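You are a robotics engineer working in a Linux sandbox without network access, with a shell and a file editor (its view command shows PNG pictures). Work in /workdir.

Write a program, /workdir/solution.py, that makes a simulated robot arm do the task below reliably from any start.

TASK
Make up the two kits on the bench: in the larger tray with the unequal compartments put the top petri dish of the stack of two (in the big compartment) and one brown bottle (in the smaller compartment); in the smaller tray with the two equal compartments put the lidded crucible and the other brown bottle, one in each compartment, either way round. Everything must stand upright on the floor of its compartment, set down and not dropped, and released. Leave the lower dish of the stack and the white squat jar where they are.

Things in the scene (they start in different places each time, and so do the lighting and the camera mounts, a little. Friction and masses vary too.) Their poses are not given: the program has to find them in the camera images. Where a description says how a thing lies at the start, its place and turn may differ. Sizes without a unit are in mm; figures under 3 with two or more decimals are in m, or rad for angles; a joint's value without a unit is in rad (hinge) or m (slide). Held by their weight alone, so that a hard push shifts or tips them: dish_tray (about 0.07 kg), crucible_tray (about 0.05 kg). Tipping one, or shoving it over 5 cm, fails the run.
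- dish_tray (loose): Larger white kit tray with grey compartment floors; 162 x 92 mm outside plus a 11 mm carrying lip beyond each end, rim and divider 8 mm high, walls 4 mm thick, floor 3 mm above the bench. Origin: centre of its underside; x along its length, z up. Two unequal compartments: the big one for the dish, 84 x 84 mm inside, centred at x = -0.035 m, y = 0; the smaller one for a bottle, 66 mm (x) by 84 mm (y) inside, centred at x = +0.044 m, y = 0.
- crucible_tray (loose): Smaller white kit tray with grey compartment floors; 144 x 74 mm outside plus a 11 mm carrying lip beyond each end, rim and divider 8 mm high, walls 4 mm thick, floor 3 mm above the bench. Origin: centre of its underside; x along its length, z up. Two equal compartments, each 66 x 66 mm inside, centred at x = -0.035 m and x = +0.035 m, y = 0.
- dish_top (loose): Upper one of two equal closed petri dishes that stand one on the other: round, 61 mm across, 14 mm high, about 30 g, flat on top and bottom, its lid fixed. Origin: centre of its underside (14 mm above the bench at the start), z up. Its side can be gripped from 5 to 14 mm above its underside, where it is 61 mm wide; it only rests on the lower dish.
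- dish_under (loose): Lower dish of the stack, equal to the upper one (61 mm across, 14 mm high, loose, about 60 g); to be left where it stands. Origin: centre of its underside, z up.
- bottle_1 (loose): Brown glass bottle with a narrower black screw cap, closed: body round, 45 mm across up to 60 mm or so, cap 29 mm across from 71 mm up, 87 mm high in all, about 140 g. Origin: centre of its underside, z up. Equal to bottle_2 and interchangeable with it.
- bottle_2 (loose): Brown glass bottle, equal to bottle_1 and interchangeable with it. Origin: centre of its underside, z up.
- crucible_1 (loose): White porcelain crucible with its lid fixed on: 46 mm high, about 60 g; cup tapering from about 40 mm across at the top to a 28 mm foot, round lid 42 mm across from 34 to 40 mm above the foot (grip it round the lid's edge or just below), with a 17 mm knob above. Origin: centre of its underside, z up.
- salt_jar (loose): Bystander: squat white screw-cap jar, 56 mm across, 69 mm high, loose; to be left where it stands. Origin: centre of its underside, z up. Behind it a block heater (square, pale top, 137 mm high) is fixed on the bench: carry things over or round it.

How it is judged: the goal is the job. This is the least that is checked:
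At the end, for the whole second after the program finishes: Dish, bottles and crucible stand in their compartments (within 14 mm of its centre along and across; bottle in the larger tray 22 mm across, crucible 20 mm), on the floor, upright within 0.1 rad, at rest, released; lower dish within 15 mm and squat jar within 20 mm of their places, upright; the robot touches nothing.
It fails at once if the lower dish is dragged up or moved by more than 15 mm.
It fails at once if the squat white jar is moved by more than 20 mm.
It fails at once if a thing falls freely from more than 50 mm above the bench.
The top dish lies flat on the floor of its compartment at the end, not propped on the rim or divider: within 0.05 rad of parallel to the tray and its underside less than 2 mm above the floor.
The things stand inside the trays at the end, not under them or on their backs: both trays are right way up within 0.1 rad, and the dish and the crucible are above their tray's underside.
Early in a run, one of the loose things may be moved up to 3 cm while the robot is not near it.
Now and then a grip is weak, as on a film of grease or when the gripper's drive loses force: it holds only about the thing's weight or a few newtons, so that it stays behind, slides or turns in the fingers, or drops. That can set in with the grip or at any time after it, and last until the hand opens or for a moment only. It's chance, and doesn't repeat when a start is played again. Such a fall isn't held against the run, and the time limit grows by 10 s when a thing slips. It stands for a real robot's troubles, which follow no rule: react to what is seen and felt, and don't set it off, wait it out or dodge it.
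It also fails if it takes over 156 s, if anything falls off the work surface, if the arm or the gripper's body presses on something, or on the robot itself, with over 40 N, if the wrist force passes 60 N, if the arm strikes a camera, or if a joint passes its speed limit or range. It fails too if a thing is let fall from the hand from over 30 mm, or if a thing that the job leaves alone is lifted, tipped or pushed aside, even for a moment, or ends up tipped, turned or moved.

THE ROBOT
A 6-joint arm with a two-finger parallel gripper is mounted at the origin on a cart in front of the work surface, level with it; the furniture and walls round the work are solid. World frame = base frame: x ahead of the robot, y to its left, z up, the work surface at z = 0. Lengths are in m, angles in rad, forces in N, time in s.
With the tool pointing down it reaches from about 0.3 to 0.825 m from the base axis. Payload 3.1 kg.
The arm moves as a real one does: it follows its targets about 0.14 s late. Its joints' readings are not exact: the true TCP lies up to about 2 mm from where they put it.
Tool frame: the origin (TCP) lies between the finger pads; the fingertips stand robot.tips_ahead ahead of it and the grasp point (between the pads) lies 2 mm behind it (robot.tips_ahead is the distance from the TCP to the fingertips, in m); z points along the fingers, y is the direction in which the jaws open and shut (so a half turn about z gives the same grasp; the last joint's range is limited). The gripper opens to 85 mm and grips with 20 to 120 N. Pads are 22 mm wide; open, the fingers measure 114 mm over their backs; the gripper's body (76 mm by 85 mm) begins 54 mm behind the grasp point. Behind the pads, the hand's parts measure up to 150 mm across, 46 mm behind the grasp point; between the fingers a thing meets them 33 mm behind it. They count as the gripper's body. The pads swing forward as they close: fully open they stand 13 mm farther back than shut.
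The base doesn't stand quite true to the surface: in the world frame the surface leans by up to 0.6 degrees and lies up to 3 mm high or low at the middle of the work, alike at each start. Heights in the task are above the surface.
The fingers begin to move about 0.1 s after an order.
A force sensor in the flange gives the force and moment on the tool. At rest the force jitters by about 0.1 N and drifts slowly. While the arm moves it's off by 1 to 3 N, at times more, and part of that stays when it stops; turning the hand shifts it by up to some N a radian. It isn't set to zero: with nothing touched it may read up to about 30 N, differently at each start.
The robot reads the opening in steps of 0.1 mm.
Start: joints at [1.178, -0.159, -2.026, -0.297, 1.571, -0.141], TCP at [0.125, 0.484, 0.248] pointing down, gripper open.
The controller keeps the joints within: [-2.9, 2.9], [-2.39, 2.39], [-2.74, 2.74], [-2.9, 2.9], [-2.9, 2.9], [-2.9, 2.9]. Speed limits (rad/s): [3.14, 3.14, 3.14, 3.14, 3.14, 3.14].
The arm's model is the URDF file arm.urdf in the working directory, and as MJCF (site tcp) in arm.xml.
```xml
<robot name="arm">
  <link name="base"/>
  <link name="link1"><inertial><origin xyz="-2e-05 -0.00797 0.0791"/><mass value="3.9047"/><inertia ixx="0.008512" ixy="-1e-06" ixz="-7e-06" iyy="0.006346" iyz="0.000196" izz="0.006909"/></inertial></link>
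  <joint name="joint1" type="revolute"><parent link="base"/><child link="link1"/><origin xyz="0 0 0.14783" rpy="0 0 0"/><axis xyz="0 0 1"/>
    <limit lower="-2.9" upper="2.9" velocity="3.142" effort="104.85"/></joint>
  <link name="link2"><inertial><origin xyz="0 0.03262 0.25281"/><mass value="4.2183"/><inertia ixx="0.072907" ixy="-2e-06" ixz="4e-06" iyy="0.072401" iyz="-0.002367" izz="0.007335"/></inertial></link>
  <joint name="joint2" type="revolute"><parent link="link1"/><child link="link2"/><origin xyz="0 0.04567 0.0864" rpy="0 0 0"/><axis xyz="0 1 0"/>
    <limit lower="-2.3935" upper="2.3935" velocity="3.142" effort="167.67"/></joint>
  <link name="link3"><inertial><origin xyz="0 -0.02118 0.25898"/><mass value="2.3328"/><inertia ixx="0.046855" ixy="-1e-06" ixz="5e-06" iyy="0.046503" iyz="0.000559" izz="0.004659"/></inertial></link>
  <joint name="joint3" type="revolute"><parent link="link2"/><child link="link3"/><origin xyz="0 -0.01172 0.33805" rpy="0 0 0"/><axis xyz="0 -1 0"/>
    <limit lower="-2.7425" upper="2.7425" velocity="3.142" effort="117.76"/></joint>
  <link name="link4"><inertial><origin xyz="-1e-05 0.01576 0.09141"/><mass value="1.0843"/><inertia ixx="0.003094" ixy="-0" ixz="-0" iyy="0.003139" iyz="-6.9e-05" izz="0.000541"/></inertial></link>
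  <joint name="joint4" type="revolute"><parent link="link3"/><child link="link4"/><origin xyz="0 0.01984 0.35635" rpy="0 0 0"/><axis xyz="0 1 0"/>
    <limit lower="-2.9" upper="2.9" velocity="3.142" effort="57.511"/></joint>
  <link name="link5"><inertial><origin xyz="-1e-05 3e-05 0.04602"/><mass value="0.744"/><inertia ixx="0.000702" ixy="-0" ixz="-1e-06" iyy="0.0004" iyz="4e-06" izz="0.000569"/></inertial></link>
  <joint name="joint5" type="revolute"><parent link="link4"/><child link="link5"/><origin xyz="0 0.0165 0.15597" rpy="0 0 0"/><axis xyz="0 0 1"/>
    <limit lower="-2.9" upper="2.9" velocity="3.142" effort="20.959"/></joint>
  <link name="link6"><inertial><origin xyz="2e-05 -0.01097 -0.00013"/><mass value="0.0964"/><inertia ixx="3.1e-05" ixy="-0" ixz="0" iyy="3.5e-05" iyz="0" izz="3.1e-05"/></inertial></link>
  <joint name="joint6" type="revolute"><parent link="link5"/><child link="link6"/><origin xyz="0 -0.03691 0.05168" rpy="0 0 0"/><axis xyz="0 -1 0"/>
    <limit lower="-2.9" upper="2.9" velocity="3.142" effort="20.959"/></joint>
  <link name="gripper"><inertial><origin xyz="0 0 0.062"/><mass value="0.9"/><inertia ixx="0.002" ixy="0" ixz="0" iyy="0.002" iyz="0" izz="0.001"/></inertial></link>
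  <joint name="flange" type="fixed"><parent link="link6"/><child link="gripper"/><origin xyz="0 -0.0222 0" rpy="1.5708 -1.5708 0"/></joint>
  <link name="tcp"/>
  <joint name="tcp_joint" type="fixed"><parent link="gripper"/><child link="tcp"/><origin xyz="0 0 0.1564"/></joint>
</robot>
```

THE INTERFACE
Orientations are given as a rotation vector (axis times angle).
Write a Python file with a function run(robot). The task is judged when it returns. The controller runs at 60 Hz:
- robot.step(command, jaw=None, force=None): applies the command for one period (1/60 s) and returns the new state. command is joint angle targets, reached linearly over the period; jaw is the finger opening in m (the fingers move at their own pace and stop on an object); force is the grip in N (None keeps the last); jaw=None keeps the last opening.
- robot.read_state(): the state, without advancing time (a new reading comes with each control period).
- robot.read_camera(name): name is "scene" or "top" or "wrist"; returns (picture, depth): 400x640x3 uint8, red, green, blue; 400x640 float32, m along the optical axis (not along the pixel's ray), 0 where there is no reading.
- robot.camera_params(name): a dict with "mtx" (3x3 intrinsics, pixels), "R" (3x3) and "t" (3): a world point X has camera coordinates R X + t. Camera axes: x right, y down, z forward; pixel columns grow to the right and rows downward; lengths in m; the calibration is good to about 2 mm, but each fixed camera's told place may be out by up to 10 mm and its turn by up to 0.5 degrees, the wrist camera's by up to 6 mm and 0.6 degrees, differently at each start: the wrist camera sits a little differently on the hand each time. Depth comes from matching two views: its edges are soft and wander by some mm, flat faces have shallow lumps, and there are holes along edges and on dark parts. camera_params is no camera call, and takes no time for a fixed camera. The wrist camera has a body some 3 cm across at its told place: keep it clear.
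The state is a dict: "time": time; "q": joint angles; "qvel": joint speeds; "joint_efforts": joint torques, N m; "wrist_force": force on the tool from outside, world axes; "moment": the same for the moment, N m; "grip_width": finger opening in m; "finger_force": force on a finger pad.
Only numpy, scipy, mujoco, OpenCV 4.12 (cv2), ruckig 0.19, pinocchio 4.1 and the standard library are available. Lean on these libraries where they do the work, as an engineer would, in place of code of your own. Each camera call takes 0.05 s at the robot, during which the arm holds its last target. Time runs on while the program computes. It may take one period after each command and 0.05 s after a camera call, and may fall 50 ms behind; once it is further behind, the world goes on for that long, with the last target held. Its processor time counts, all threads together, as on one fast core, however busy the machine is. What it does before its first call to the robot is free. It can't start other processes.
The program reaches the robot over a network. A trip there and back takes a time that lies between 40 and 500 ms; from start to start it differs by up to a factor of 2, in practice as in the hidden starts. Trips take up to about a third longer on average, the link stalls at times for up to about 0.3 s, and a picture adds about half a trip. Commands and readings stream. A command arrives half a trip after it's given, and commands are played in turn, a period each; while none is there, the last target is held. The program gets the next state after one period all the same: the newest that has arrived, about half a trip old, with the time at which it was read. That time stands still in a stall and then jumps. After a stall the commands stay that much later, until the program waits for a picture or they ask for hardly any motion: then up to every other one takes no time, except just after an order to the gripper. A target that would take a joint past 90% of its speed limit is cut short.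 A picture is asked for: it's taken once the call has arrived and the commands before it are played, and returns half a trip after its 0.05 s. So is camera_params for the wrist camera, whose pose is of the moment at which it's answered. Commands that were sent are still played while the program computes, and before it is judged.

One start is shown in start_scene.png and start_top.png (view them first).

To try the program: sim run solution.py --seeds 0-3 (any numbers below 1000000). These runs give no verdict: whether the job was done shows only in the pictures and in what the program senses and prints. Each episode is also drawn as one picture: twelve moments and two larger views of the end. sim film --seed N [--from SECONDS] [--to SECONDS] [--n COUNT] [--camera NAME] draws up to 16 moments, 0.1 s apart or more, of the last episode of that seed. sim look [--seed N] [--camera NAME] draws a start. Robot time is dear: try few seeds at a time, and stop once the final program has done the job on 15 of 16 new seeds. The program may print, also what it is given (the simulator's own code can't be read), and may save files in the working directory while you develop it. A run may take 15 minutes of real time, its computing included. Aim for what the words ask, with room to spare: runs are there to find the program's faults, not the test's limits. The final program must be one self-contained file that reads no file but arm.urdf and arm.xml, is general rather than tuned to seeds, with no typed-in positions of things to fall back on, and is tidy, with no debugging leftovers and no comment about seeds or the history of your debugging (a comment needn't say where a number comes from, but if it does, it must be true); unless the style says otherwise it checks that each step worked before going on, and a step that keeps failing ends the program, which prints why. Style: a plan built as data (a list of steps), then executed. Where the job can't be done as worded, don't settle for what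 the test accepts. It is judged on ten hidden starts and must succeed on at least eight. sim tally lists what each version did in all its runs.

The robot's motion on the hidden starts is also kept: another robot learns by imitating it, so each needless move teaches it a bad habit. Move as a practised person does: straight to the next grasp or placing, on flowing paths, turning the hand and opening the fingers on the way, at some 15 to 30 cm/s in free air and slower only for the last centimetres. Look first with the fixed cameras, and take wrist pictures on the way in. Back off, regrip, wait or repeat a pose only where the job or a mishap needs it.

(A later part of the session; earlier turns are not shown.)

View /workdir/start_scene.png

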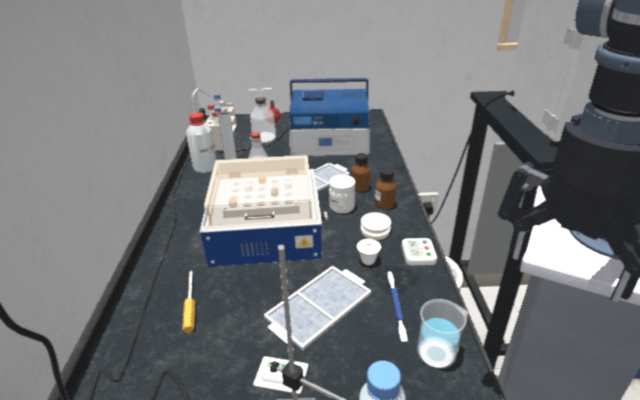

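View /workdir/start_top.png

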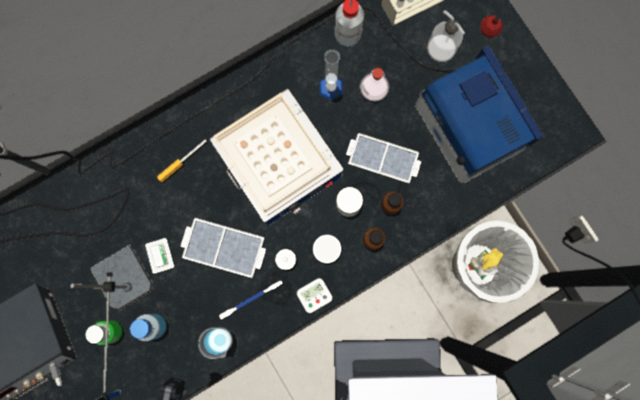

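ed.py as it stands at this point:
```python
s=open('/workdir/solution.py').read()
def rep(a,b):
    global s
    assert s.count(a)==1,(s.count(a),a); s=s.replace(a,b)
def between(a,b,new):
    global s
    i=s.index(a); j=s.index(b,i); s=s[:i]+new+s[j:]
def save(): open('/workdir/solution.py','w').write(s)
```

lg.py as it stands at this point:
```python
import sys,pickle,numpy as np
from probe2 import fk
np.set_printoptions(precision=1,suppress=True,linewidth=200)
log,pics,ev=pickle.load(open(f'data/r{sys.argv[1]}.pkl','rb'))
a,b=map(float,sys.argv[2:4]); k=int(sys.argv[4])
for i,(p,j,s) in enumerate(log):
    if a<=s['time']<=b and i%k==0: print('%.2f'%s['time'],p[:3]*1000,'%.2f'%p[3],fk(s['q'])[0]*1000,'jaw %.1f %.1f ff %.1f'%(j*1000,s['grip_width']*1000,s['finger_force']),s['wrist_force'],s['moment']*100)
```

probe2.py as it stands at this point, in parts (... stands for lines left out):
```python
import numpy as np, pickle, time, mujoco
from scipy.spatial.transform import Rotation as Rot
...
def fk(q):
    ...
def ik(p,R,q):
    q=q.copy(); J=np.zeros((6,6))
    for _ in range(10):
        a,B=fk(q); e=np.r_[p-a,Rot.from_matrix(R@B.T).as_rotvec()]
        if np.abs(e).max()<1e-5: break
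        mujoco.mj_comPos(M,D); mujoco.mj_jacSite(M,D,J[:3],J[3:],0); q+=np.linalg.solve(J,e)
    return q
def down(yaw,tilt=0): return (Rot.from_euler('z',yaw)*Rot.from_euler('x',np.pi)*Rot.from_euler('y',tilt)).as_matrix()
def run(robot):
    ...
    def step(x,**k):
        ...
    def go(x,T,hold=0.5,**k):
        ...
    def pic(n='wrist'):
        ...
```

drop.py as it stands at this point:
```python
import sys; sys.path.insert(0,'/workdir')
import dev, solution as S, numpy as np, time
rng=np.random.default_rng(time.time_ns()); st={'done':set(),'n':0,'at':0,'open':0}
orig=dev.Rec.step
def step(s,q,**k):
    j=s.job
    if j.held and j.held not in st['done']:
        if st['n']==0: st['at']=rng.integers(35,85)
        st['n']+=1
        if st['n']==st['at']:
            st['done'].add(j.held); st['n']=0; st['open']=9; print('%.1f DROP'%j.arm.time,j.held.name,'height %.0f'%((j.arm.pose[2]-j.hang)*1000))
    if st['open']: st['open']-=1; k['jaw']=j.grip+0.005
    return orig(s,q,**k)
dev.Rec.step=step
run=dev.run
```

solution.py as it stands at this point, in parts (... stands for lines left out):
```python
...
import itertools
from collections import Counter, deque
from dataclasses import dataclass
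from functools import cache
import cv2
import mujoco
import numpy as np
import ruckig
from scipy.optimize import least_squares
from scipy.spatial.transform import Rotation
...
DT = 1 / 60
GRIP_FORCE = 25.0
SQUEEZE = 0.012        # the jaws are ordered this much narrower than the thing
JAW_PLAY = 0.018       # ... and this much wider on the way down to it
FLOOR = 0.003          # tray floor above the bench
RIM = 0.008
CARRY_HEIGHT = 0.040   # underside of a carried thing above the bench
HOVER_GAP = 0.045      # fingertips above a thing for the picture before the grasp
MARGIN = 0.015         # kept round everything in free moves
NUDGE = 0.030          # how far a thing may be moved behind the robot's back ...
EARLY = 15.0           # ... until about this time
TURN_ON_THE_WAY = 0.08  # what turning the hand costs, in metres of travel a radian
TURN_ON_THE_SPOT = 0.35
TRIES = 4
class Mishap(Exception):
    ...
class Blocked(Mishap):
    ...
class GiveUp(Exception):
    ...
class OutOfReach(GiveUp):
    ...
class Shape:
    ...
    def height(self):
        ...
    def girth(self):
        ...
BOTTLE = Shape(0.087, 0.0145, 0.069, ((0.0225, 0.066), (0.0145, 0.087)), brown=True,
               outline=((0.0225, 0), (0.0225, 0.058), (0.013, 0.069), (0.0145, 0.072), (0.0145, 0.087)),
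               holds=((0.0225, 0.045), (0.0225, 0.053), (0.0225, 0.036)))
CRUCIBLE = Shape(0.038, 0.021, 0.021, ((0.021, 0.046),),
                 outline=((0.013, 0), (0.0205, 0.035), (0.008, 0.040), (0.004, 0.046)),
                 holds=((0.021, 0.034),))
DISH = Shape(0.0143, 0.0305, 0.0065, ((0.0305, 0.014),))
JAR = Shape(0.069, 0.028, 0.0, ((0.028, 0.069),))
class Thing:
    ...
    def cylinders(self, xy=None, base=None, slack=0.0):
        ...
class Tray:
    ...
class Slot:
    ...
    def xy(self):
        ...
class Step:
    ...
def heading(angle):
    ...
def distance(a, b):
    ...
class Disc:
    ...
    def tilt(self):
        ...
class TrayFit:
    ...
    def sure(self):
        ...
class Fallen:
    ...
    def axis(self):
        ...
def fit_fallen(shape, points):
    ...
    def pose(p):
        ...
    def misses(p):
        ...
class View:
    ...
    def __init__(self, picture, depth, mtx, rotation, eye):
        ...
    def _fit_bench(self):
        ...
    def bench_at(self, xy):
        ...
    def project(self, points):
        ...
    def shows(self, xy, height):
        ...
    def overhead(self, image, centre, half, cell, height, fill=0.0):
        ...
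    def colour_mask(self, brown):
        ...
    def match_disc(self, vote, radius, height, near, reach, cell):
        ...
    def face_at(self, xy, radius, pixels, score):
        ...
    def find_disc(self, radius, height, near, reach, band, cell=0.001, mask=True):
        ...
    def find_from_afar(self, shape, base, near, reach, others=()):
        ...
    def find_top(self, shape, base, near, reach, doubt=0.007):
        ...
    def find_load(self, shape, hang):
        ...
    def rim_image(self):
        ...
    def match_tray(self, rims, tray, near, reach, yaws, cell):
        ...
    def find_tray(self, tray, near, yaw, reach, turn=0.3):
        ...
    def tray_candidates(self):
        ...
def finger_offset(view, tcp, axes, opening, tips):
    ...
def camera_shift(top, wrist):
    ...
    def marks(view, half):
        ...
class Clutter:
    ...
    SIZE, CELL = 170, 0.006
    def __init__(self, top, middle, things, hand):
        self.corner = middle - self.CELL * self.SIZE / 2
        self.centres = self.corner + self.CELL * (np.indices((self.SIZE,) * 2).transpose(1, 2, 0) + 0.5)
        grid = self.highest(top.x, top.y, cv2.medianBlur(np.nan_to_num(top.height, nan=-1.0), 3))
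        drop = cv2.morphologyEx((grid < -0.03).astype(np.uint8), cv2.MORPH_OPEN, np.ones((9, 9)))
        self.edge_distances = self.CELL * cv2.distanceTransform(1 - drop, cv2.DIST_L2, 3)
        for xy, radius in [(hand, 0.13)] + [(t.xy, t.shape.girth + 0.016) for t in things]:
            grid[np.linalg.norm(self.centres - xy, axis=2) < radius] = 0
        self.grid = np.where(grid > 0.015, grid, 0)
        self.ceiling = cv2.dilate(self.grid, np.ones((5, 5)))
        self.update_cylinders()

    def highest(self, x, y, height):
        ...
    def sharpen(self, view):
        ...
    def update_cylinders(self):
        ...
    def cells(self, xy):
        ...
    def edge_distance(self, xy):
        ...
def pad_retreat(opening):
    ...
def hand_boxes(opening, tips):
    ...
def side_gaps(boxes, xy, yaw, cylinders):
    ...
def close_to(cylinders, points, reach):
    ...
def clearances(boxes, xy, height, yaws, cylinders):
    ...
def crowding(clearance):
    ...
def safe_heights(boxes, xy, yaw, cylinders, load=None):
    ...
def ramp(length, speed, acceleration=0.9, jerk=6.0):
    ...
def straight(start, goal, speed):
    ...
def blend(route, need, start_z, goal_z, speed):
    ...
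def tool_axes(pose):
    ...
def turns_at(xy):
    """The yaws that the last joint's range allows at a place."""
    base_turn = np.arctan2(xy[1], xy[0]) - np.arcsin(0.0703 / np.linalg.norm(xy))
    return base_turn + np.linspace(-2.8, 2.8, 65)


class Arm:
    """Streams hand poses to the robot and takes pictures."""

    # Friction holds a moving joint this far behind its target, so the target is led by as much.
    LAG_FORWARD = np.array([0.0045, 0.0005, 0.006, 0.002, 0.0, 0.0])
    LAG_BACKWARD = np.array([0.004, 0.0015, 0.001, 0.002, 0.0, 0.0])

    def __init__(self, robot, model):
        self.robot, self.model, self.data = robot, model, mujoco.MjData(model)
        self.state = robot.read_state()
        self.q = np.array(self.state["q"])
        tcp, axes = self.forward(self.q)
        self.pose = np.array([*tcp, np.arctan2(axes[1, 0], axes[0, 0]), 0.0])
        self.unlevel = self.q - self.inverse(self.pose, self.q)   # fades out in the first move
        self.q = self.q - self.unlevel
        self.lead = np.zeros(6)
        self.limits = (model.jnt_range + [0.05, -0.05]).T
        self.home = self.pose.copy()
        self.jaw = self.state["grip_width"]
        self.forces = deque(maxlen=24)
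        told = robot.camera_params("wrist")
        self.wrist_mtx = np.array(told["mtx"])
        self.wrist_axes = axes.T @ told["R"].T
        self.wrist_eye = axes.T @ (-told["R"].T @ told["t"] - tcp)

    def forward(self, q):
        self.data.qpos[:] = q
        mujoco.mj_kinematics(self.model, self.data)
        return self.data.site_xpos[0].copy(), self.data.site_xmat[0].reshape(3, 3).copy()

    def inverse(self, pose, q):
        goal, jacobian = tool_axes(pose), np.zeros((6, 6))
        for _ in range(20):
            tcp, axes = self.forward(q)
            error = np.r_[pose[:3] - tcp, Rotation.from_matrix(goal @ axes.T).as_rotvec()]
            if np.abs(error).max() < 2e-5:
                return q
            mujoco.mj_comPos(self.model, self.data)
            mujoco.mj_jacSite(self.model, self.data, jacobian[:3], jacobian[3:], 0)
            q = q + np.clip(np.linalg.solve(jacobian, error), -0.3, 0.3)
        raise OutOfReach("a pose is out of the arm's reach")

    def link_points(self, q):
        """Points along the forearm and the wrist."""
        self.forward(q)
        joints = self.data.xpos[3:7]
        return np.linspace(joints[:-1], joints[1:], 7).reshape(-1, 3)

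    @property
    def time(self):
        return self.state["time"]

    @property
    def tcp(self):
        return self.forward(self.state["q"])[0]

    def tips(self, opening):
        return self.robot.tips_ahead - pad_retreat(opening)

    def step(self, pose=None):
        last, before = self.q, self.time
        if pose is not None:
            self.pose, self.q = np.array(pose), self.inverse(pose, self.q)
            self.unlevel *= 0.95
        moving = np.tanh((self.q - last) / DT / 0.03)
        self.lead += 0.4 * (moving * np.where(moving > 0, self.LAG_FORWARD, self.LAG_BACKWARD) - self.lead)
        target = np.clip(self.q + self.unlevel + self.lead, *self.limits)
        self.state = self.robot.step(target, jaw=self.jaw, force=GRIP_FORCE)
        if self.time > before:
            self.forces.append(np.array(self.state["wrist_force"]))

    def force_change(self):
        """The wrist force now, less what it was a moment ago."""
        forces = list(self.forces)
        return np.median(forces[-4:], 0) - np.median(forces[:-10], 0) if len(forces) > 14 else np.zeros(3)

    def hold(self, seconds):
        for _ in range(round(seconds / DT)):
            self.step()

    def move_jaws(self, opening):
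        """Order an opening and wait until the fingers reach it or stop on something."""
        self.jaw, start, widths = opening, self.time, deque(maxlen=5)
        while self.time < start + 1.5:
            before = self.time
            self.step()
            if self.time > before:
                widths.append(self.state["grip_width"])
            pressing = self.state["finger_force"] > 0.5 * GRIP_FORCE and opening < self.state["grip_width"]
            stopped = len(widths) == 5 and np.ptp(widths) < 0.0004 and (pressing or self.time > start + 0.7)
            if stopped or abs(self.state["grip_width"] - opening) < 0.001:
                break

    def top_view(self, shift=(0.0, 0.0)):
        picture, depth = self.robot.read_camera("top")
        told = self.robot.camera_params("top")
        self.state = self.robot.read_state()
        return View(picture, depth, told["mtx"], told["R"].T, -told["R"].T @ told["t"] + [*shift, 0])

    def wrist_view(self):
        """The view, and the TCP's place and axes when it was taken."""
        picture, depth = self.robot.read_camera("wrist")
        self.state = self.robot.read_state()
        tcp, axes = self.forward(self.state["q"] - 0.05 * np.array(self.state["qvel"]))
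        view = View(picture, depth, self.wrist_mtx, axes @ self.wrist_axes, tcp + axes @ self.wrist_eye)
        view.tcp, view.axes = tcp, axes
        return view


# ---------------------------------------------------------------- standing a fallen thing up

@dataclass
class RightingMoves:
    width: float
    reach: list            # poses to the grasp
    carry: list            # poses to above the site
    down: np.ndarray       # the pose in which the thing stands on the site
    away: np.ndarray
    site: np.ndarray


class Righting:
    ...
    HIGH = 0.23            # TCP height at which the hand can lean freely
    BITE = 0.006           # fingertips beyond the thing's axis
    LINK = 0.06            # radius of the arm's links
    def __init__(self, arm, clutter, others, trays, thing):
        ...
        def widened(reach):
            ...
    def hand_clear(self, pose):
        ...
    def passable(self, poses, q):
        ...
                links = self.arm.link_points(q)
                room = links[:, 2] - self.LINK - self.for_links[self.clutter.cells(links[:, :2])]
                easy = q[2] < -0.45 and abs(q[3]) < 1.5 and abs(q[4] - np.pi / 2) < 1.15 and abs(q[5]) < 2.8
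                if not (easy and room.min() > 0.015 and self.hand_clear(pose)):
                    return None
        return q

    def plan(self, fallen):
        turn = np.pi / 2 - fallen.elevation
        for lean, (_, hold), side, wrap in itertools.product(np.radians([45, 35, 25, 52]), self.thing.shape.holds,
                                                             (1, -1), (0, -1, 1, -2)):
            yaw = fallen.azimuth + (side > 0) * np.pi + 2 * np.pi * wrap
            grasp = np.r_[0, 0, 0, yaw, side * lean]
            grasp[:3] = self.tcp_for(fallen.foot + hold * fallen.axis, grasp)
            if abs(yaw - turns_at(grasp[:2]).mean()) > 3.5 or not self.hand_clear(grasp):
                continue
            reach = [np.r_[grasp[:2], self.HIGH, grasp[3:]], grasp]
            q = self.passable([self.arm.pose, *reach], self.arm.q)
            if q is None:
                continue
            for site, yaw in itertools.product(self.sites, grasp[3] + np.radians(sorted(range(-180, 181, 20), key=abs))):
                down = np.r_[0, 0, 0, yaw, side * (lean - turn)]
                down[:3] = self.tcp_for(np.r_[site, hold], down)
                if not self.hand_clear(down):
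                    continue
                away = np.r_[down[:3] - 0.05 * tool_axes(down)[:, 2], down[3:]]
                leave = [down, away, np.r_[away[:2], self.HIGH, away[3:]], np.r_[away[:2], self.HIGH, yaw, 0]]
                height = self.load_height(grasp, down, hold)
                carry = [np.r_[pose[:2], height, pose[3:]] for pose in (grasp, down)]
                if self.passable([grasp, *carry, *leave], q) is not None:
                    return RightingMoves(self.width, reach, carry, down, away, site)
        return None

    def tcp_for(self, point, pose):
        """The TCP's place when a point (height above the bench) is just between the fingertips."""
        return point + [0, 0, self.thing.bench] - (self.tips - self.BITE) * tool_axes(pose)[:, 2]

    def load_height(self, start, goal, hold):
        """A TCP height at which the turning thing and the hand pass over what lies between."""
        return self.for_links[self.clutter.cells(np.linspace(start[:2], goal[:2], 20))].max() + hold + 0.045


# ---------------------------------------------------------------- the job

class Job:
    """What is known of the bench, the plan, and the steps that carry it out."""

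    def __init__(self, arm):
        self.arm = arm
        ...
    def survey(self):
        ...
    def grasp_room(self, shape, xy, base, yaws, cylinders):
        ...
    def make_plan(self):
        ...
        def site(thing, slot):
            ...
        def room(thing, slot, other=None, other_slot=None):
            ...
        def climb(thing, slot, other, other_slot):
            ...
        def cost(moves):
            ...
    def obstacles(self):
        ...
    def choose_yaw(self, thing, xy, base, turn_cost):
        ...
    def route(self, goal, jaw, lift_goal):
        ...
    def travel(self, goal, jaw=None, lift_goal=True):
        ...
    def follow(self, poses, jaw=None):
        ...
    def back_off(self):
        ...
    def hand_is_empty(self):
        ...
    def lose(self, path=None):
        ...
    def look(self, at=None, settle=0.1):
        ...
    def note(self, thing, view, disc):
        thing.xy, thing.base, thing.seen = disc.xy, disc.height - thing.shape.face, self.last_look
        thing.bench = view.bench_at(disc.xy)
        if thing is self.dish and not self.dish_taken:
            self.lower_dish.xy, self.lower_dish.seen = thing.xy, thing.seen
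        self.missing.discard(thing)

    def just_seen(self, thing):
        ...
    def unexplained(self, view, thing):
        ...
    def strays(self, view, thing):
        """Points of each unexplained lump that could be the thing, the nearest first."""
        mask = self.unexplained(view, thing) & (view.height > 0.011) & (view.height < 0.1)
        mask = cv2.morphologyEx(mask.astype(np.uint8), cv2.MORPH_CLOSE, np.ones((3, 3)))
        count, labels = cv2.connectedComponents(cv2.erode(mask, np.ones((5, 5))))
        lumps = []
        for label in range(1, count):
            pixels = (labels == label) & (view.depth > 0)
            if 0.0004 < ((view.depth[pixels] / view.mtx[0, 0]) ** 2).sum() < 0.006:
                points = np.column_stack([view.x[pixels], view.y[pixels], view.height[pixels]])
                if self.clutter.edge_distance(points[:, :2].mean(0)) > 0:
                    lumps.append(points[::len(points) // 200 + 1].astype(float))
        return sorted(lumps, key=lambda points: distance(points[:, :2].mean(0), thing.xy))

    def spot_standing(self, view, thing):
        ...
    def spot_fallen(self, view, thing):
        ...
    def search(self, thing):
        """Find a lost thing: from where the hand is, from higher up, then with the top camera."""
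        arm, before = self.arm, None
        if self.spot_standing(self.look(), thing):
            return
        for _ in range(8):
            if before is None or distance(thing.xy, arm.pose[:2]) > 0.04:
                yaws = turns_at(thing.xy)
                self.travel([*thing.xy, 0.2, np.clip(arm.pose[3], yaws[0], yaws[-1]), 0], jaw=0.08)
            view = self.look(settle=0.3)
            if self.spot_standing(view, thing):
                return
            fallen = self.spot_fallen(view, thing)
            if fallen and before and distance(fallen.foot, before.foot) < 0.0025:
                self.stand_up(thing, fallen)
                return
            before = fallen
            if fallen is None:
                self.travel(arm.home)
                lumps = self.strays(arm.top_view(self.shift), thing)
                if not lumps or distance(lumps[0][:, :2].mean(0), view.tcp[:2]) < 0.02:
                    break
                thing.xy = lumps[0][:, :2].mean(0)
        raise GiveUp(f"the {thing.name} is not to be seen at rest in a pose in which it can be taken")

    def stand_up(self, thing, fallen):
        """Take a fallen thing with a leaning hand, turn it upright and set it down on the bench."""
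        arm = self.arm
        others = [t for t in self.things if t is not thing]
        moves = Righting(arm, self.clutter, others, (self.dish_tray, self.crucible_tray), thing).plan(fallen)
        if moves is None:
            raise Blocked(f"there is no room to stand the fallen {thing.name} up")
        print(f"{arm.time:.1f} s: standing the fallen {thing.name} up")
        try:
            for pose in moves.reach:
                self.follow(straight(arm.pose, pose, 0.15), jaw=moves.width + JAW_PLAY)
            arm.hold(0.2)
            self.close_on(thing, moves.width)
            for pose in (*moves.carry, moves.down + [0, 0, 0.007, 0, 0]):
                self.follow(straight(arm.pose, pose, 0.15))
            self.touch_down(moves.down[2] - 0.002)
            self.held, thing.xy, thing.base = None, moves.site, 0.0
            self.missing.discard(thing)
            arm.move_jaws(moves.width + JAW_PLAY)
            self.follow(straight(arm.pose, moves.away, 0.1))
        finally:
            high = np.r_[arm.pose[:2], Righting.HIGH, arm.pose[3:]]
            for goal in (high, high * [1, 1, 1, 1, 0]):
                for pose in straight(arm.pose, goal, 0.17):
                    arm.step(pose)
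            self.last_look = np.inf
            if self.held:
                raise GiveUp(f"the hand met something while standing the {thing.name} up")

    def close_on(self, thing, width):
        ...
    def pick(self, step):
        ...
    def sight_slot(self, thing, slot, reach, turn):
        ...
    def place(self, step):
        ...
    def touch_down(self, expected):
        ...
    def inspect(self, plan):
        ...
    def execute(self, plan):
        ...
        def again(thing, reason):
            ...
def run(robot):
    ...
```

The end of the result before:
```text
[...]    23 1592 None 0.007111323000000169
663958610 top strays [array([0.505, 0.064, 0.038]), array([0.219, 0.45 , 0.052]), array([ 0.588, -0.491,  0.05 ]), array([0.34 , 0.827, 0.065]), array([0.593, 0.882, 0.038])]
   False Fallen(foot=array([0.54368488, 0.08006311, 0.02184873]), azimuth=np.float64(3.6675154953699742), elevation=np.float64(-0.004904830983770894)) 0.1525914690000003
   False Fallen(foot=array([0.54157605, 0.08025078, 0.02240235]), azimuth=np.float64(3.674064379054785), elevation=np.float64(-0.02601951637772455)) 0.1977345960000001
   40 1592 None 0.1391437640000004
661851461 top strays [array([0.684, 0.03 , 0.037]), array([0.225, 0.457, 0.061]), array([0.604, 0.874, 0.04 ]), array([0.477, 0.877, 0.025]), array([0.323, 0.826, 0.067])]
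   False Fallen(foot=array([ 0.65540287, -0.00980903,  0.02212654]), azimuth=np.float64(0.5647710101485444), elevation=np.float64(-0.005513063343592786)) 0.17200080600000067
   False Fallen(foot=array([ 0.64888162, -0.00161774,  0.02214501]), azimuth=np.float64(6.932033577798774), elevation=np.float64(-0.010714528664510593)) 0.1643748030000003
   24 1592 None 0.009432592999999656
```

```bash
cd /workdir; python - <<'E'
from ed import *
rep('''                if self.clutter.edge_distance(points[:, :2].mean(0)) > 0:
''','''                tall = np.percentile(points[:, 2], 90) > 0.65 * min(thing.shape.height, 2 * thing.shape.girth)
                if tall and self.clutter.edge_distance(points[:, :2].mean(0)) > 0:
''')
rep('''        for xy, radius in [(hand, 0.13)] + [(t.xy, t.shape.girth + 0.016) for t in things]:
''','''        grid[(np.linalg.norm(self.centres - hand, axis=2) < 0.13) & (grid > 0.12)] = 0
        for xy, radius in [(hand, 0.07)] + [(t.xy, t.shape.girth + 0.016) for t in things]:
''')
rep("[45, 35, 25, 52]","[45, 35, 25, 52, 15]")
save()
E
cat >> t2.py <<'E'
        if m is None:
          for lean in (45,35,25,15,0):
            for side in (1,-1):
                o=[]
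                for _,hold in th.shape.holds:
                    g=np.r_[0,0,0,f.azimuth+(side>0)*np.pi,side*np.radians(lean)]; g[3]=(g[3]+np.pi-0.2)%(2*np.pi)-np.pi+0.2; g[:3]=R.tcp_for(f.foot+hold*f.axis,g)
                    pts=R.hand@S.tool_axes(g).T+g[:3]; c=pts[:,2]-th.bench-R.for_hand[j.clutter.cells(pts[:,:2])]
                    o.append((round(c.min()*1000),(R.hand[c.argmin()]*1000).astype(int).tolist(),R.passable([arm.pose,np.r_[g[:2],R.HIGH,g[3:]],g],arm.q) is not None))
                print('     ',lean,side,o)
E
python t2.py | sed 's/np.float64//g'
```

```text
654038932 top strays [array([0.419, 0.382, 0.042]), array([0.181, 0.798, 0.079]), array([0.614, 0.848, 0.043]), array([ 0.587, -0.492,  0.059])]
   False Fallen(foot=array([0.41257465, 0.33801053, 0.03435703]), azimuth=(1.344646160901338), elevation=(-0.19530746846503688)) 0.17497388600000008
   False Fallen(foot=array([0.41176914, 0.33870473, 0.03422535]), azimuth=(1.370497277713793), elevation=(-0.19655661221016327)) 0.16713727499999997
   25 1592 (array([ 0.42,  0.39,  0.03,  1.37, -0.61]), (0.13606353104114532), array([ 0.41,  0.31,  0.05, -1.07,  1.16])) 0.17853348800000002
616977763 top strays [array([0.413, 0.412, 0.029]), array([0.645, 0.789, 0.046]), array([0.603, 0.875, 0.042])]
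   False None 0.22027184500000008
   False Fallen(foot=array([0.40963759, 0.39107552, 0.0137775 ]), azimuth=(1.3938675273451167), elevation=(0.2303600245279559)) 0.1743485170000003
   22 1592 (array([ 0.42,  0.43,  0.02, -1.75,  0.79]), (0.08083140850067139), array([ 0.35,  0.46,  0.04, -1.05, -0.56])) 0.027561770000000152
663958610 top strays [array([0.505, 0.064, 0.038]), array([ 0.588, -0.491,  0.05 ]), array([0.34 , 0.827, 0.065]), array([0.593, 0.882, 0.038])]
   False Fallen(foot=array([0.54368488, 0.08006311, 0.02184873]), azimuth=(3.6675154953699742), elevation=(-0.004904830983770894)) 0.14540303600000026
   False Fallen(foot=array([0.54157605, 0.08025078, 0.02240235]), azimuth=(3.674064379054785), elevation=(-0.02601951637772455)) 0.18171398000000005
   40 1592 None 0.1590464410000001
      45 1 [(9, [-11, -31, 14], False), (9, [-11, -31, 14], False), (9, [-11, -31, 14], False)]
      45 -1 [(9, [11, -39, 14], False), (9, [11, -39, 14], False), (9, [11, -39, 14], False)]
      35 1 [(10, [-11, -39, 14], False), (10, [-11, -39, 14], False), (10, [-11, -39, 14], False)]
      35 -1 [(10, [11, -31, 14], False), (10, [11, -31, 14], False), (10, [11, -31, 14], False)]
      25 1 [(11, [-11, -31, 14], False), (11, [-11, -31, 14], False), (-40, [12, -46, 7], False)]
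      25 -1 [(11, [11, -31, 14], False), (11, [11, -31, 14], False), (-40, [-12, 46, 7], False)]
      15 1 [(13, [-11, -31, 14], False), (12, [-11, -31, 14], False), (-42, [12, -46, 7], False)]
      15 -1 [(13, [11, -31, 14], False), (12, [11, -31, 14], False), (-42, [-12, 46, 7], False)]
      0 1 [(6, [20, -53, -43], True), (15, [-11, -39, 14], True), (-45, [12, -46, 7], False)]
      0 -1 [(6, [-20, 53, -43], True), (15, [-11, -39, 14], True), (-45, [-12, 46, 7], False)]
661851461 top strays [array([0.684, 0.03 , 0.037]), array([0.604, 0.874, 0.04 ]), array([0.477, 0.877, 0.025]), array([0.323, 0.826, 0.067])]
   False Fallen(foot=array([ 0.65540287, -0.00980903,  0.02212654]), azimuth=(0.5647710101485444), elevation=(-0.005513063343592786)) 0.16787353299999985
   False Fallen(foot=array([ 0.64888162, -0.00161774,  0.02214501]), azimuth=(6.932033577798774), elevation=(-0.010714528664510593)) 0.1663886450000005
   20 1592 None 0.011800624000000148
      45 1 [(-79, [-14, -64, -25], False), (-73, [-4, -64, -25], False), (-86, [-14, -64, -25], False)]
      45 -1 [(-79, [14, 64, -25], False), (-73, [4, 64, -25], False), (-86, [14, 64, -25], False)]
      35 1 [(-75, [-4, -64, -25], False), (-69, [4, -64, -25], False), (-78, [-14, -64, -25], False)]
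      35 -1 [(-75, [4, 64, -25], False), (-69, [-4, 64, -25], False), (-78, [14, 64, -25], False)]
      25 1 [(-69, [-4, -64, -25], False), (-69, [-14, -64, -25], False), (-73, [-14, -64, -25], False)]
      25 -1 [(-69, [4, 64, -25], False), (-69, [14, 64, -25], False), (-73, [14, 64, -25], False)]
      15 1 [(-71, [4, -64, -25], False), (-69, [14, -64, -25], False), (-73, [-4, -64, -25], False)]
      15 -1 [(-71, [-4, 64, -25], False), (-69, [-14, 64, -25], False), (-73, [4, 64, -25], False)]
      0 1 [(-73, [4, -64, -25], False), (-73, [14, -64, -25], False), (-73, [-4, -64, -25], False)]
      0 -1 [(-73, [-4, 64, -25], False), (-73, [-14, 64, -25], False), (-73, [4, 64, -25], False)]
```

```bash
cd /workdir; python - <<'E'
from ed import *
between("    def plan(self, fallen):","    def tcp_for",'''    def plan(self, fallen):
        """Moves that stand the thing up or, failing that, lay it down with its top away from the robot."""
        for lean, (radius, hold), side in itertools.product(np.radians([45, 35, 25, 52, 0]),
                                                            self.thing.shape.holds, (1, -1)):
            point = fallen.foot + hold * fallen.axis
            ahead = turns_at(point[:2]).mean()
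            yaw = (fallen.azimuth + (side > 0) * np.pi - ahead + np.pi) % (2 * np.pi) - np.pi + ahead
            grasp = self.pose_at(point, yaw, side * lean)
            reach = [np.r_[grasp[:2], self.HIGH, grasp[3:]], grasp]
            q = self.passable([self.arm.pose, *reach], self.arm.q) if self.hand_clear(grasp) else None
            if q is None:
                continue
            upright = lean > 0
            pitch = side * (lean + fallen.elevation - upright * np.pi / 2)
            for site, spin in itertools.product(self.sites, np.radians(sorted(range(-180, 181, 20), key=abs))):
                if not upright and heading(fallen.azimuth + spin) @ site < 0.3 * np.linalg.norm(site):
                    continue
                down = self.pose_at(np.r_[site, hold if upright else radius], yaw + spin, pitch)
                if not self.hand_clear(down):
                    continue
                away = np.r_[down[:3] - 0.05 * tool_axes(down)[:, 2], down[3:]]
                high = np.r_[away[:2], self.HIGH, away[3:]]
                carry = [np.r_[pose[:2], self.load_height(grasp, down), pose[3:]] for pose in (grasp, down)]
                if self.passable([grasp, *carry, down, away, high, high * [1, 1, 1, 1, 0]], q) is not None:
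                    return RightingMoves(self.width, reach, carry, down, away, site, upright)
        return None

''')
between("    def tcp_for","# ---------------------------------------------------------------- the job",'''    def pose_at(self, point, yaw, pitch):
        """The pose in which a point (height above the bench) is just between the fingertips."""
        pose = np.r_[point + [0, 0, self.thing.bench], yaw, pitch]
        pose[:3] -= (self.tips - self.BITE) * tool_axes(pose)[:, 2]
        return pose

    def load_height(self, start, goal):
        """A TCP height at which the turning thing passes over what lies between."""
        below = self.for_links[self.clutter.cells(np.linspace(start[:2], goal[:2], 20))].max()
        return below + 0.6 * self.thing.shape.height + 0.04


''')
rep("    site: np.ndarray\n","    site: np.ndarray\n    upright: bool          # False if the thing is only turned round and laid down again\n")
rep('''            self.missing.discard(thing)
            arm.move_jaws(moves.width + JAW_PLAY)
''','''            if moves.upright:
                self.missing.discard(thing)
            arm.move_jaws(moves.width + JAW_PLAY)
''')
rep('''                self.stand_up(thing, fallen)
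                return
            before = fallen
            if fallen is None:
''','''                self.stand_up(thing, fallen)
                if thing not in self.missing:
                    return
            before = fallen
            if fallen is None:
''')
rep("for _ in range(8):","for _ in range(10):")
rep('''                if tall and self.clutter.edge_distance(points[:, :2].mean(0)) > 0:
''','''                middle = points[:, :2].mean(0)
                if tall and self.clutter.edge_distance(middle) > 0 and 0.3 < np.linalg.norm(middle) < 0.8:
''')
save()
E
python t2.py 2>&1| sed 's/np.float64//g' | grep -v Fallen | head -9
sed -i "s/if j.held and j.held not in st\['done'\]:/if j.held and j.held not in st['done'] and j.held.name!='dish':/; s/integers(35,85)/integers(40,110)/" drop.py
sim run drop.py --seeds 14-17 | cut -c1-150
```

```text
654038932 top strays [array([0.419, 0.382, 0.042]), array([ 0.587, -0.492,  0.059])]
   25 1592 (array([ 0.42,  0.39,  0.03,  1.37, -0.61]), (0.1382635235786438), array([ 0.41,  0.31,  0.05, -1.07,  1.16])) 0.19217084299999998
616977763 top strays [array([0.413, 0.412, 0.029])]
   False None 0.21755148400000035
   22 1592 (array([ 0.42,  0.43,  0.02, -1.75,  0.79]), (0.06943140923976898), array([ 0.35,  0.46,  0.04, -1.05, -0.56])) 0.030126071999999837
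663958610 top strays [array([0.505, 0.064, 0.038]), array([ 0.588, -0.491,  0.05 ])]
   40 1592 (array([0.5 , 0.06, 0.03, 0.53, 0.  ]), (0.15943804383277893), array([ 0.52,  0.03,  0.03,  2.28, -0.03])) 0.143507155
661851461 top strays [array([0.684, 0.03 , 0.037])]
   20 1592 None 0.007787973000000115
seed 14: ran (89.03 s, 2.97 s of it while the program computed)
  peaks (forces smoothed over 0.04 s; joint_speed as a share of its limit): {'wrist_N': 7.94, 'joint_speed': 0.5}
  printed:
    0.5 plan ['first bottle', 'crucible', 'dish', 'second bottle'] shift [ 2.6 -6.5] eye [  80.5   -8.2 -124.6]
    4.5 picked first bottle w 27.9 base -0.0 bench -2.3 hang 85.7
    5.1 DROP first bottle height 90
    5.8 s: the first bottle slipped from the fingers; trying again
    6.1   moved crucible [-13.    4.3] 0.87
    7.4   moved second bottle [ 3.1 -4.6] 0.75
    7.4   moved first bottle [-14.   -1.5] 0.84
    9.7 picked first bottle w 27.9 base -0.1 bench -1.7 hang 85.7
    10.5 s: the first bottle slipped from the fingers; trying again
    12.0   moved first bottle [-5.5  4. ] 0.86
    14.3 picked first bottle w 27.9 base 0.0 bench -1.6 hang 85.7
    18.0 placed ff 26 tray 0.40/0.18 [ 3. -1.] held 0.69 [-1.  0.] tilt 0.02 hang 86.5 touch -0.1 over -1.6 off [1.5 0.5] base 2.9 room [21, 39]
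    21.0 picked crucible w 38.6 base 0.1 bench -1.7 hang 36.3
    21.9 s: the crucible slipped from the fingers; trying again
    24.2 picked crucible w 39.0 base 0.2 bench -2.2 hang 36.3
    24.6 DROP crucible height 33
    25.3 s: the crucible slipped from the fingers; trying again
    27.1   fallen [535.1  -6.2   9.5] 3.84 0.28
    28.5   fallen [535.1  -5.3   8.8] 3.87 0.28
    28.5   right [0.511, -0.027, 0.026, 0.73, 0.0] [0.53, -0.018, 0.029, -2.062, 0.279]
    28.5 s: standing the fallen crucible up
    41.1   fallen [513.9 -51.9   9.9] 1.07 0.26
    41.8   fallen [516.4 -52.9  10.2] 1.17 0.27
    42.4   fallen [515.2 -52.5  10.2] 1.14 0.27
    42.4   right [0.531, -0.018, 0.026, -2.003, 0.611] [0.526, -0.026, 0.04, -2.003, -0.687]
    42.4 s: standing the fallen crucible up
    55.9 picked crucible w 38.4 base 0.2 bench -1.6 hang 36.3
    60.6 placed ff 25 tray 0.35/0.24 [-2. -6.] held 0.71 [-0.3 -0.3] tilt 0.04 hang 36.4 touch -0.3 over -1.7 off [ 1.  -0.3] base 3.0 room [20, 11]
    62.9   moved jar [-5.1  4.2] 0.75
    64.0 picked dish w 59.3 base 14.2 bench -2.3 hang 18.3
    67.6 placed ff 27 tray 0.24/0.17 [ 2. -2.] held 0.81 [-0.2 -0.4] tilt 0.00 hang 17.7 touch -0.1 over -1.5 off [0.5 1. ] base 2.9 room [14, 17]
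    70.8 picked second bottle w 27.9 base -0.1 bench -1.8 hang 85.7
    71.8 DROP second bottle height 38
    72.6 s: the second bottle slipped from the fingers; trying again
    74.2   fallen [257.9 437.9  41.9] 3.53 1.04
    74.2   fallen [257.9 437.9  41.9] 3.53 1.04
    83.1 picked second bottle w 27.9 base -0.1 bench -1.7 hang 85.7
    86.3 placed ff 26 tray 0.26/0.16 [ 1. -1.] held 0.69 [-0.3 -0.3] tilt 0.02 hang 85.9 touch 1.1 over -1.8 off [0.5 0. ] base 2.9 room [20, 50]
    87.5 s: both kits are made up
    log 132269137
seed 15: ran (42.37 s, 1.97 s of it while the program computed)
  peaks (forces smoothed over 0.04 s; joint_speed as a share of its limit): {'wrist_N': 10.53, 'joint_speed': 0.5}
  printed:
    0.6 plan ['dish', 'first bottle', 'crucible', 'second bottle'] shift [ 0.  -5.8] eye [  76.7   -1.5 -121.2]
    5.0 picked dish w 59.1 base 14.2 bench -2.3 hang 18.3
    8.2 placed ff 27 tray 0.36/0.22 [-2.  1.] held 0.80 [ 0.  -0.3] tilt 0.01 hang 18.7 touch 1.3 over -2.2 off [-0.5  0. ] base 2.9 room [20, 23]
    9.8   moved first bottle [-13.1 -21.9] 0.83
    11.1 picked first bottle w 27.9 base -0.1 bench -1.9 hang 85.7
    12.0 DROP first bottle height 38
    12.7 s: the first bottle slipped from the fingers; trying again
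    13.1   moved dish [11.9  3.1] 0.52
    14.4   fallen [ 516.6 -101.5   22.7] 0.37 -0.03
    16.1   fallen [ 516.1 -101.2   22.7] 0.37 -0.03
    16.1 s: there is no room to stand the fallen first bottle up; trying again
    19.4 picked crucible w 38.7 base 0.1 bench -2.6 hang 36.3
    20.2 DROP crucible height 99
    21.0 s: the crucible slipped from the fingers; trying again
    22.8   fallen [444.4 264.9  10.6] 1.66 0.24
    23.5   fallen [444.9 265.1   9.9] 1.68 0.26
    23.5 s: there is no room to stand the fallen crucible up; trying again
    26.2 picked second bottle w 27.9 base -0.2 bench -1.8 hang 85.7
    28.0 DROP second bottle height 17
    29.2 placed ff 0 tray 0.39/0.24 [-3.  1.] held 0.71 [-0.5  1. ] tilt 0.03 hang 86.6 touch 4.9 over -5.0 off [0.5 1.5] base 2.7 room [50, 25]
    32.7   fallen [ 515.5 -101.    22.5] 0.36 -0.02
    33.4   fallen [ 515.7 -101.4   22.6] 0.37 -0.02
    33.4 s: there is no room to stand the fallen first bottle up; trying again
    36.4   fallen [443.5 263.5  11.1] 1.60 0.22
    37.1   fallen [444.1 264.5  10.9] 1.65 0.23
    37.1 s: there is no room to stand the fallen crucible up; trying again
    40.0   fallen [ 516.1 -100.6   22.4] 0.37 -0.02
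    40.8   fallen [ 514.5 -102.3   22.6] 0.36 -0.02
    40.8 s: stopped: there is no room to stand the fallen first bottle up (try 4 of 4)
    log 40326730
seed 16: ran (79.53 s, 2.58 s of it while the program computed)
  peaks (forces smoothed over 0.04 s; joint_speed as a share of its limit): {'wrist_N': 14.66, 'joint_speed': 0.53}
  printed:
    0.7 plan ['second bottle', 'dish', 'first bottle', 'crucible'] shift [7.1 7.3] eye [  80.9   -5.6 -122.2]
    5.4 s: the fingers did not close on the second bottle; trying again
    5.8   moved second bottle [-0.2 29.4] 0.87
    8.1 picked second bottle w 27.9 base -0.1 bench -1.4 hang 85.7
    9.7 DROP second bottle height 72
    10.5 s: the second bottle slipped from the fingers; trying again
    12.3   fallen [702.2  -4.3  30.1] 0.29 -0.19
    13.8   fallen [699.1  -5.7  30.5] 0.29 -0.18
    14.6   fallen [697.6  -6.1  31.2] 6.57 -0.19
    14.6 s: there is no room to stand the fallen second bottle up; trying again
    16.6   moved dish [-6.9  0.9] 0.92
    17.8 picked dish w 59.1 base 14.3 bench -2.0 hang 18.3
    22.4 placed ff 27 tray 0.39/0.21 [-3. -1.] held 0.81 [ 0.  -0.2] tilt 0.01 hang 18.7 touch 0.6 over -1.7 off [0.  0.5] base 2.9 room [50, 28]
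    25.9 picked first bottle w 27.9 base -0.1 bench -2.7 hang 85.7
    27.6 DROP first bottle height 81
    28.4 s: the first bottle slipped from the fingers; trying again
    30.2   fallen [508.  373.2  22.5] 0.61 -0.02
    31.8   fallen [508.4 373.2  22.8] 0.64 -0.03
    31.8 s: there is no room to stand the fallen first bottle up; trying again
    35.9 picked crucible w 38.2 base 0.1 bench -2.3 hang 36.3
    37.5 DROP crucible height 82
    38.3 s: the crucible slipped from the fingers; trying again
    40.3   fallen [607.6  77.1  10. ] 5.71 0.27
    41.0   fallen [607.   77.    9.8] 5.76 0.28
    41.0   right [0.635, 0.061, 0.027, 2.614, 0.0] [0.609, 0.07, 0.029, 2.614, 0.282]
    41.0 s: standing the fallen crucible up
    55.9   fallen [576.9  89.2  10.3] 5.75 0.26
    56.6   fallen [578.1  89.5  10.5] 5.71 0.26
    56.6   right [0.609, 0.07, 0.026, 2.569, 0.436] [0.553, 0.014, 0.039, 0.475, -0.877]
    56.6 s: standing the fallen crucible up
    71.1 picked crucible w 38.7 base 0.0 bench -2.1 hang 36.3
    74.8 placed ff 25 tray 0.29/0.16 [-1. -3.] held 0.71 [1.5 0. ] tilt 0.05 hang 35.8 touch 0.8 over -2.2 off [-0.3  0.3] base 3.0 room [42, 22]
    77.1   fallen [697.2  -7.5  31. ] 0.30 -0.19
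    77.9   fallen [697.6  -6.9  30.9] 0.30 -0.19
    77.9 s: stopped: there is no room to stand the fallen second bottle up (try 4 of 4)
    log 115981448
seed 17: ran (44.06 s, 1.32 s of it while the program computed)
  peaks (forces smoothed over 0.04 s; joint_speed as a share of its limit): {'wrist_N': 37.38, 'joint_speed': 0.33}
  printed:
    0.6 plan ['dish', 'first bottle', 'crucible', 'second bottle'] shift [11.6 -7.2] eye [  74.3   -5.5 -121.7]
    4.5 picked dish w 59.1 base 14.2 bench -2.0 hang 18.3
    9.1 placed ff 27 tray 0.43/0.25 [-2.  0.] held 0.81 [ 0.8 -1.2] tilt 0.01 hang 18.9 touch 0.4 over -1.6 off [-0.5 -1. ] base 2.9 room [19, 23]
    10.6   moved first bottle [11.2 18.4] 0.87
    11.8 picked first bottle w 27.8 base -0.2 bench -1.6 hang 85.7
    13.4 DROP first bottle height 28
    14.5   moved first bottle [17.2  4.4] 0.70
    14.5 s: the first bottle does not stand well in its compartment; trying again
    16.1 s: the fingers did not close on the first bottle; trying again
    16.4   moved first bottle [-2.5 -5.1] 0.67
    17.3 s: the hand met something; trying again
    18.5 picked first bottle w 27.9 base 2.6 bench -2.8 hang 85.7
    21.2 placed ff 26 tray 0.30/0.15 [0. 0.] held 0.69 [ 0.5 -2.5] tilt 0.03 hang 85.6 touch -0.1 over -1.6 off [0.7 0.3] base 2.8 room [50, 50]
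    24.3 picked crucible w 38.7 base 0.1 bench -2.1 hang 36.3
    25.6 DROP crucible height 100
    26.4 s: the crucible slipped from the fingers; trying again
    28.1   fallen [398.6 188.5   9. ] 3.55 0.28
    29.5   fallen [397.9 187.1  10. ] 3.53 0.26
    29.5 s: there is no room to stand the fallen crucible up; trying again
    32.0 picked second bottle w 27.9 base -0.1 bench -1.9 hang 85.7
    33.0 DROP second bottle height 59
    33.8 s: the second bottle slipped from the fingers; trying again
    42.6 s: stopped: the second bottle is not to be seen at rest in a pose in which it can be taken
    log 33557496
seed 14 drawn, picture: /workdir/pics/film_25_14.png
seed 15 drawn, picture: /workdir/pics/film_25_15.png
seed 16 drawn, picture: /workdir/pics/film_25_16.png
seed 17 drawn, picture: /workdir/pics/film_25_17.png
4 run
```

```bash
cd /workdir; sim film --seed 16 --from 2.6 --to 5.6 --n 16 --camera wrist; python lg.py 115981448 2.8 5.4 8 | cut -c1-120;  python lg.py 33557496 14.2 17.6 8 | cut -c1-120; python - <<'E'
import cv2,numpy as np
cv2.imwrite('pics/m.png',np.vstack([cv2.imread(f'pics/film_25_{s}.png')[675:,600:] for s in (14,15,16,17)]).reshape(2,2,-1,600,3).transpose(0,2,1,3,4).reshape(-1,1200,3))
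E
```

View /workdir/pics/m.png

```text
picture: /workdir/pics/part_1_16.png
2.82 [424.5 132.2 192.1] 1.32 [371.3 193.7 236.5] jaw 47.0 47.0 ff 0.0 [ 9.5 -1.3 10.9] [-35.7 -57.9  18.4]
2.95 [446.9 106.4 170.9] 1.32 [396.  165.7 219.3] jaw 47.0 47.0 ff 0.0 [10.7 -1.9 10.7] [-35.3 -58.1  21.7]
3.08 [460.6  90.6 152.6] 1.32 [420.4 137.6 198.6] jaw 47.0 47.0 ff 0.0 [ 9.2 -1.6 11. ] [-36.8 -58.   19.4]
3.22 [464.5  86.1 146.7] 1.32 [443.5 110.7 178.1] jaw 47.0 47.0 ff 0.0 [ 8.2 -2.2 11.5] [-37.  -58.9  20.3]
3.35 [464.6  86.  146.6] 1.32 [458.6  88.  159. ] jaw 47.0 47.0 ff 0.0 [ 9.4 -2.7 10.4] [-40.6 -59.   18.5]
3.77 [464.5  86.9 145.6] 1.32 [464.8  83.5 147.1] jaw 47.0 47.0 ff 0.0 [10.2 -3.2 11.4] [-42.  -61.3  19.4]
3.91 [464.4  87.4 135. ] 1.32 [464.6  84.7 146.6] jaw 47.0 47.0 ff 0.0 [ 9.7 -3.5 11. ] [-41.4 -58.9  20. ]
4.04 [464.4  87.4 114.8] 1.32 [465.1  87.3 146.2] jaw 47.0 47.0 ff 0.0 [ 9.3 -2.3 11.1] [-37.9 -58.9  19.1]
4.17 [464.4  87.4  94.6] 1.32 [464.9  88.7 136.8] jaw 47.0 47.0 ff 0.0 [ 9.6 -3.4 11.1] [-39.7 -56.7  17.3]
4.31 [464.4  87.4  84. ] 1.32 [464.6  88.8 118.1] jaw 47.0 47.0 ff 0.0 [ 9.6 -2.5 10.8] [-36.2 -55.9  18. ]
4.44 [464.4  87.4  83. ] 1.32 [464.2  88.7  98. ] jaw 47.0 47.0 ff 0.0 [ 9.4 -2.9 10.1] [-39.7 -58.9  18.5]
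4.58 [464.4  87.4  83. ] 1.32 [463.7  88.7  85.7] jaw 17.0 47.0 ff 0.0 [ 9.5 -2.7  9.6] [-37.5 -54.5  19.3]
4.71 [464.4  87.4  83. ] 1.32 [464.3  88.7  83.5] jaw 17.0 47.0 ff 0.0 [ 9.4 -3.2 10.7] [-40.1 -54.4  18.1]
4.84 [464.4  87.4  83. ] 1.32 [464.4  88.7  83.4] jaw 17.0 30.0 ff 0.0 [ 9.4 -3.2 10.7] [-39.  -56.   17.3]
4.97 [464.4  87.4  83. ] 1.32 [464.3  88.7  83.3] jaw 47.0 17.1 ff 0.0 [ 9.3 -3.3 10.6] [-42.6 -56.3  16.7]
5.11 [464.4  87.4  83. ] 1.32 [464.3  88.3  83.2] jaw 47.0 17.0 ff 0.0 [ 9.4 -2.9 10.5] [-39.1 -55.7  18.2]
5.24 [464.4  87.4  83. ] 1.32 [464.4  87.8  83.1] jaw 47.0 24.2 ff 0.0 [ 9.4 -2.4 11. ] [-37.4 -56.8  19.3]
5.38 [464.4  87.4  83. ] 1.32 [464.4  87.5  83.1] jaw 47.0 44.0 ff 0.0 [ 9.6 -2.7 11.2] [-40.2 -58.5  18.6]
14.22 [591.6  31.3 103.2] 1.83 [594.5  33.1 103.8] jaw 40.8 35.6 ff 6.1 [20.6  2.2  5.5] [-9.8 77.  11.2]
14.61 [591.6  31.3 103.2] 1.83 [593.8  33.2 103.2] jaw 47.0 40.8 ff 6.2 [21.2  2.3  5.4] [-7.1 74.4  9.6]
14.74 [591.6  31.3 103.2] 1.83 [593.8  33.2 103.2] jaw 47.0 40.8 ff 6.2 [21.2  2.5  5.3] [-6.  72.9 12.6]
14.88 [591.6  31.3 103.7] 1.83 [593.2  33.3 102.4] jaw 47.0 47.0 ff 4.1 [21.1  2.7  0.8] [-9.5 80.5 14.9]
15.01 [591.6  31.3 110.7] 1.83 [593.2  33.3 102.4] jaw 47.0 47.0 ff 4.0 [20.9  2.9  0.5] [-8.5 83.5 16.2]
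15.14 [591.9  31.4 118.5] 1.83 [592.4  33.3 102.7] jaw 47.0 47.0 ff 2.5 [21.4  2.8 -1.9] [-12.3  92.2  12.2]
15.28 [597.6  33.9 119.5] 1.83 [591.   33.1 107.4] jaw 47.0 47.0 ff 0.0 [20.   2.6 -7.9] [-13.2 106.6  12.8]
15.41 [606.3  37.8 119.4] 1.83 [594.2  32.7 118.1] jaw 47.0 47.0 ff 0.0 [20.4  2.4 -6.8] [-10.8 112.2  11.9]
15.54 [608.3  38.7 114.9] 1.83 [601.1  33.  124.1] jaw 47.0 47.0 ff 0.0 [20.5  2.7 -6.1] [-16.1 106.1  13.5]
15.68 [608.3  38.7 101.2] 1.83 [608.2  37.1 123.9] jaw 47.0 47.0 ff 0.0 [21.1  2.1 -6.7] [-6.8 99.9  9.1]
15.81 [608.3  38.7  90.1] 1.83 [609.   39.  115.4] jaw 47.0 47.0 ff 0.0 [20.8  2.8 -7.9] [ -9.  111.9  12.2]
15.94 [608.3  38.7  88.5] 1.83 [610.4  39.1 103.4] jaw 47.0 47.0 ff 0.0 [20.4  2.4 -7.3] [ -8.5 101.1   8. ]
16.07 [608.3  38.7  88.5] 1.83 [616.6  39.1 103.1] jaw 47.0 47.1 ff 14.3 [16.5  3.  21. ] [-31.1 264.1   7.4]
16.68 [608.3  38.7  88.5] 1.83 [618.6  38.3 102.9] jaw 47.0 47.1 ff 13.2 [20.3  2.2 19.7] [-34.4 168.8   8.5]
16.81 [613.8  38.5  97.9] 1.83 [618.6  38.3 102.8] jaw 47.0 47.1 ff 13.2 [20.5  2.4 19.8] [-36.5 169.4   9.8]
16.94 [615.5  38.4 110.2] 1.83 [618.6  38.3 102.7] jaw 47.0 47.1 ff 10.7 [21.5  2.3 15. ] [-35.  155.7   9.8]
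17.07 [617.6  38.4 125.8] 1.83 [617.4  38.  102.5] jaw 47.0 47.0 ff 5.4 [20.3  2.4  3.5] [-28.6 126.2  10. ]
17.21 [618.6  38.3 132.6] 1.83 [614.8  37.8 106.7] jaw 47.0 47.0 ff 0.0 [19.8  3.  -9. ] [ -9.6 111.3  11.8]
17.34 [618.5  38.3 132.9] 1.83 [618.2  37.9 122.8] jaw 47.0 47.0 ff 0.0 [20.4  2.3 -7.4] [-11.3 107.2   9.7]
17.48 [614.1  36.7 129.5] 1.83 [619.2  38.3 130.9] jaw 47.0 47.0 ff 0.0 [20.7  2.7 -6.8] [-11.3 106.9  13.4]
```

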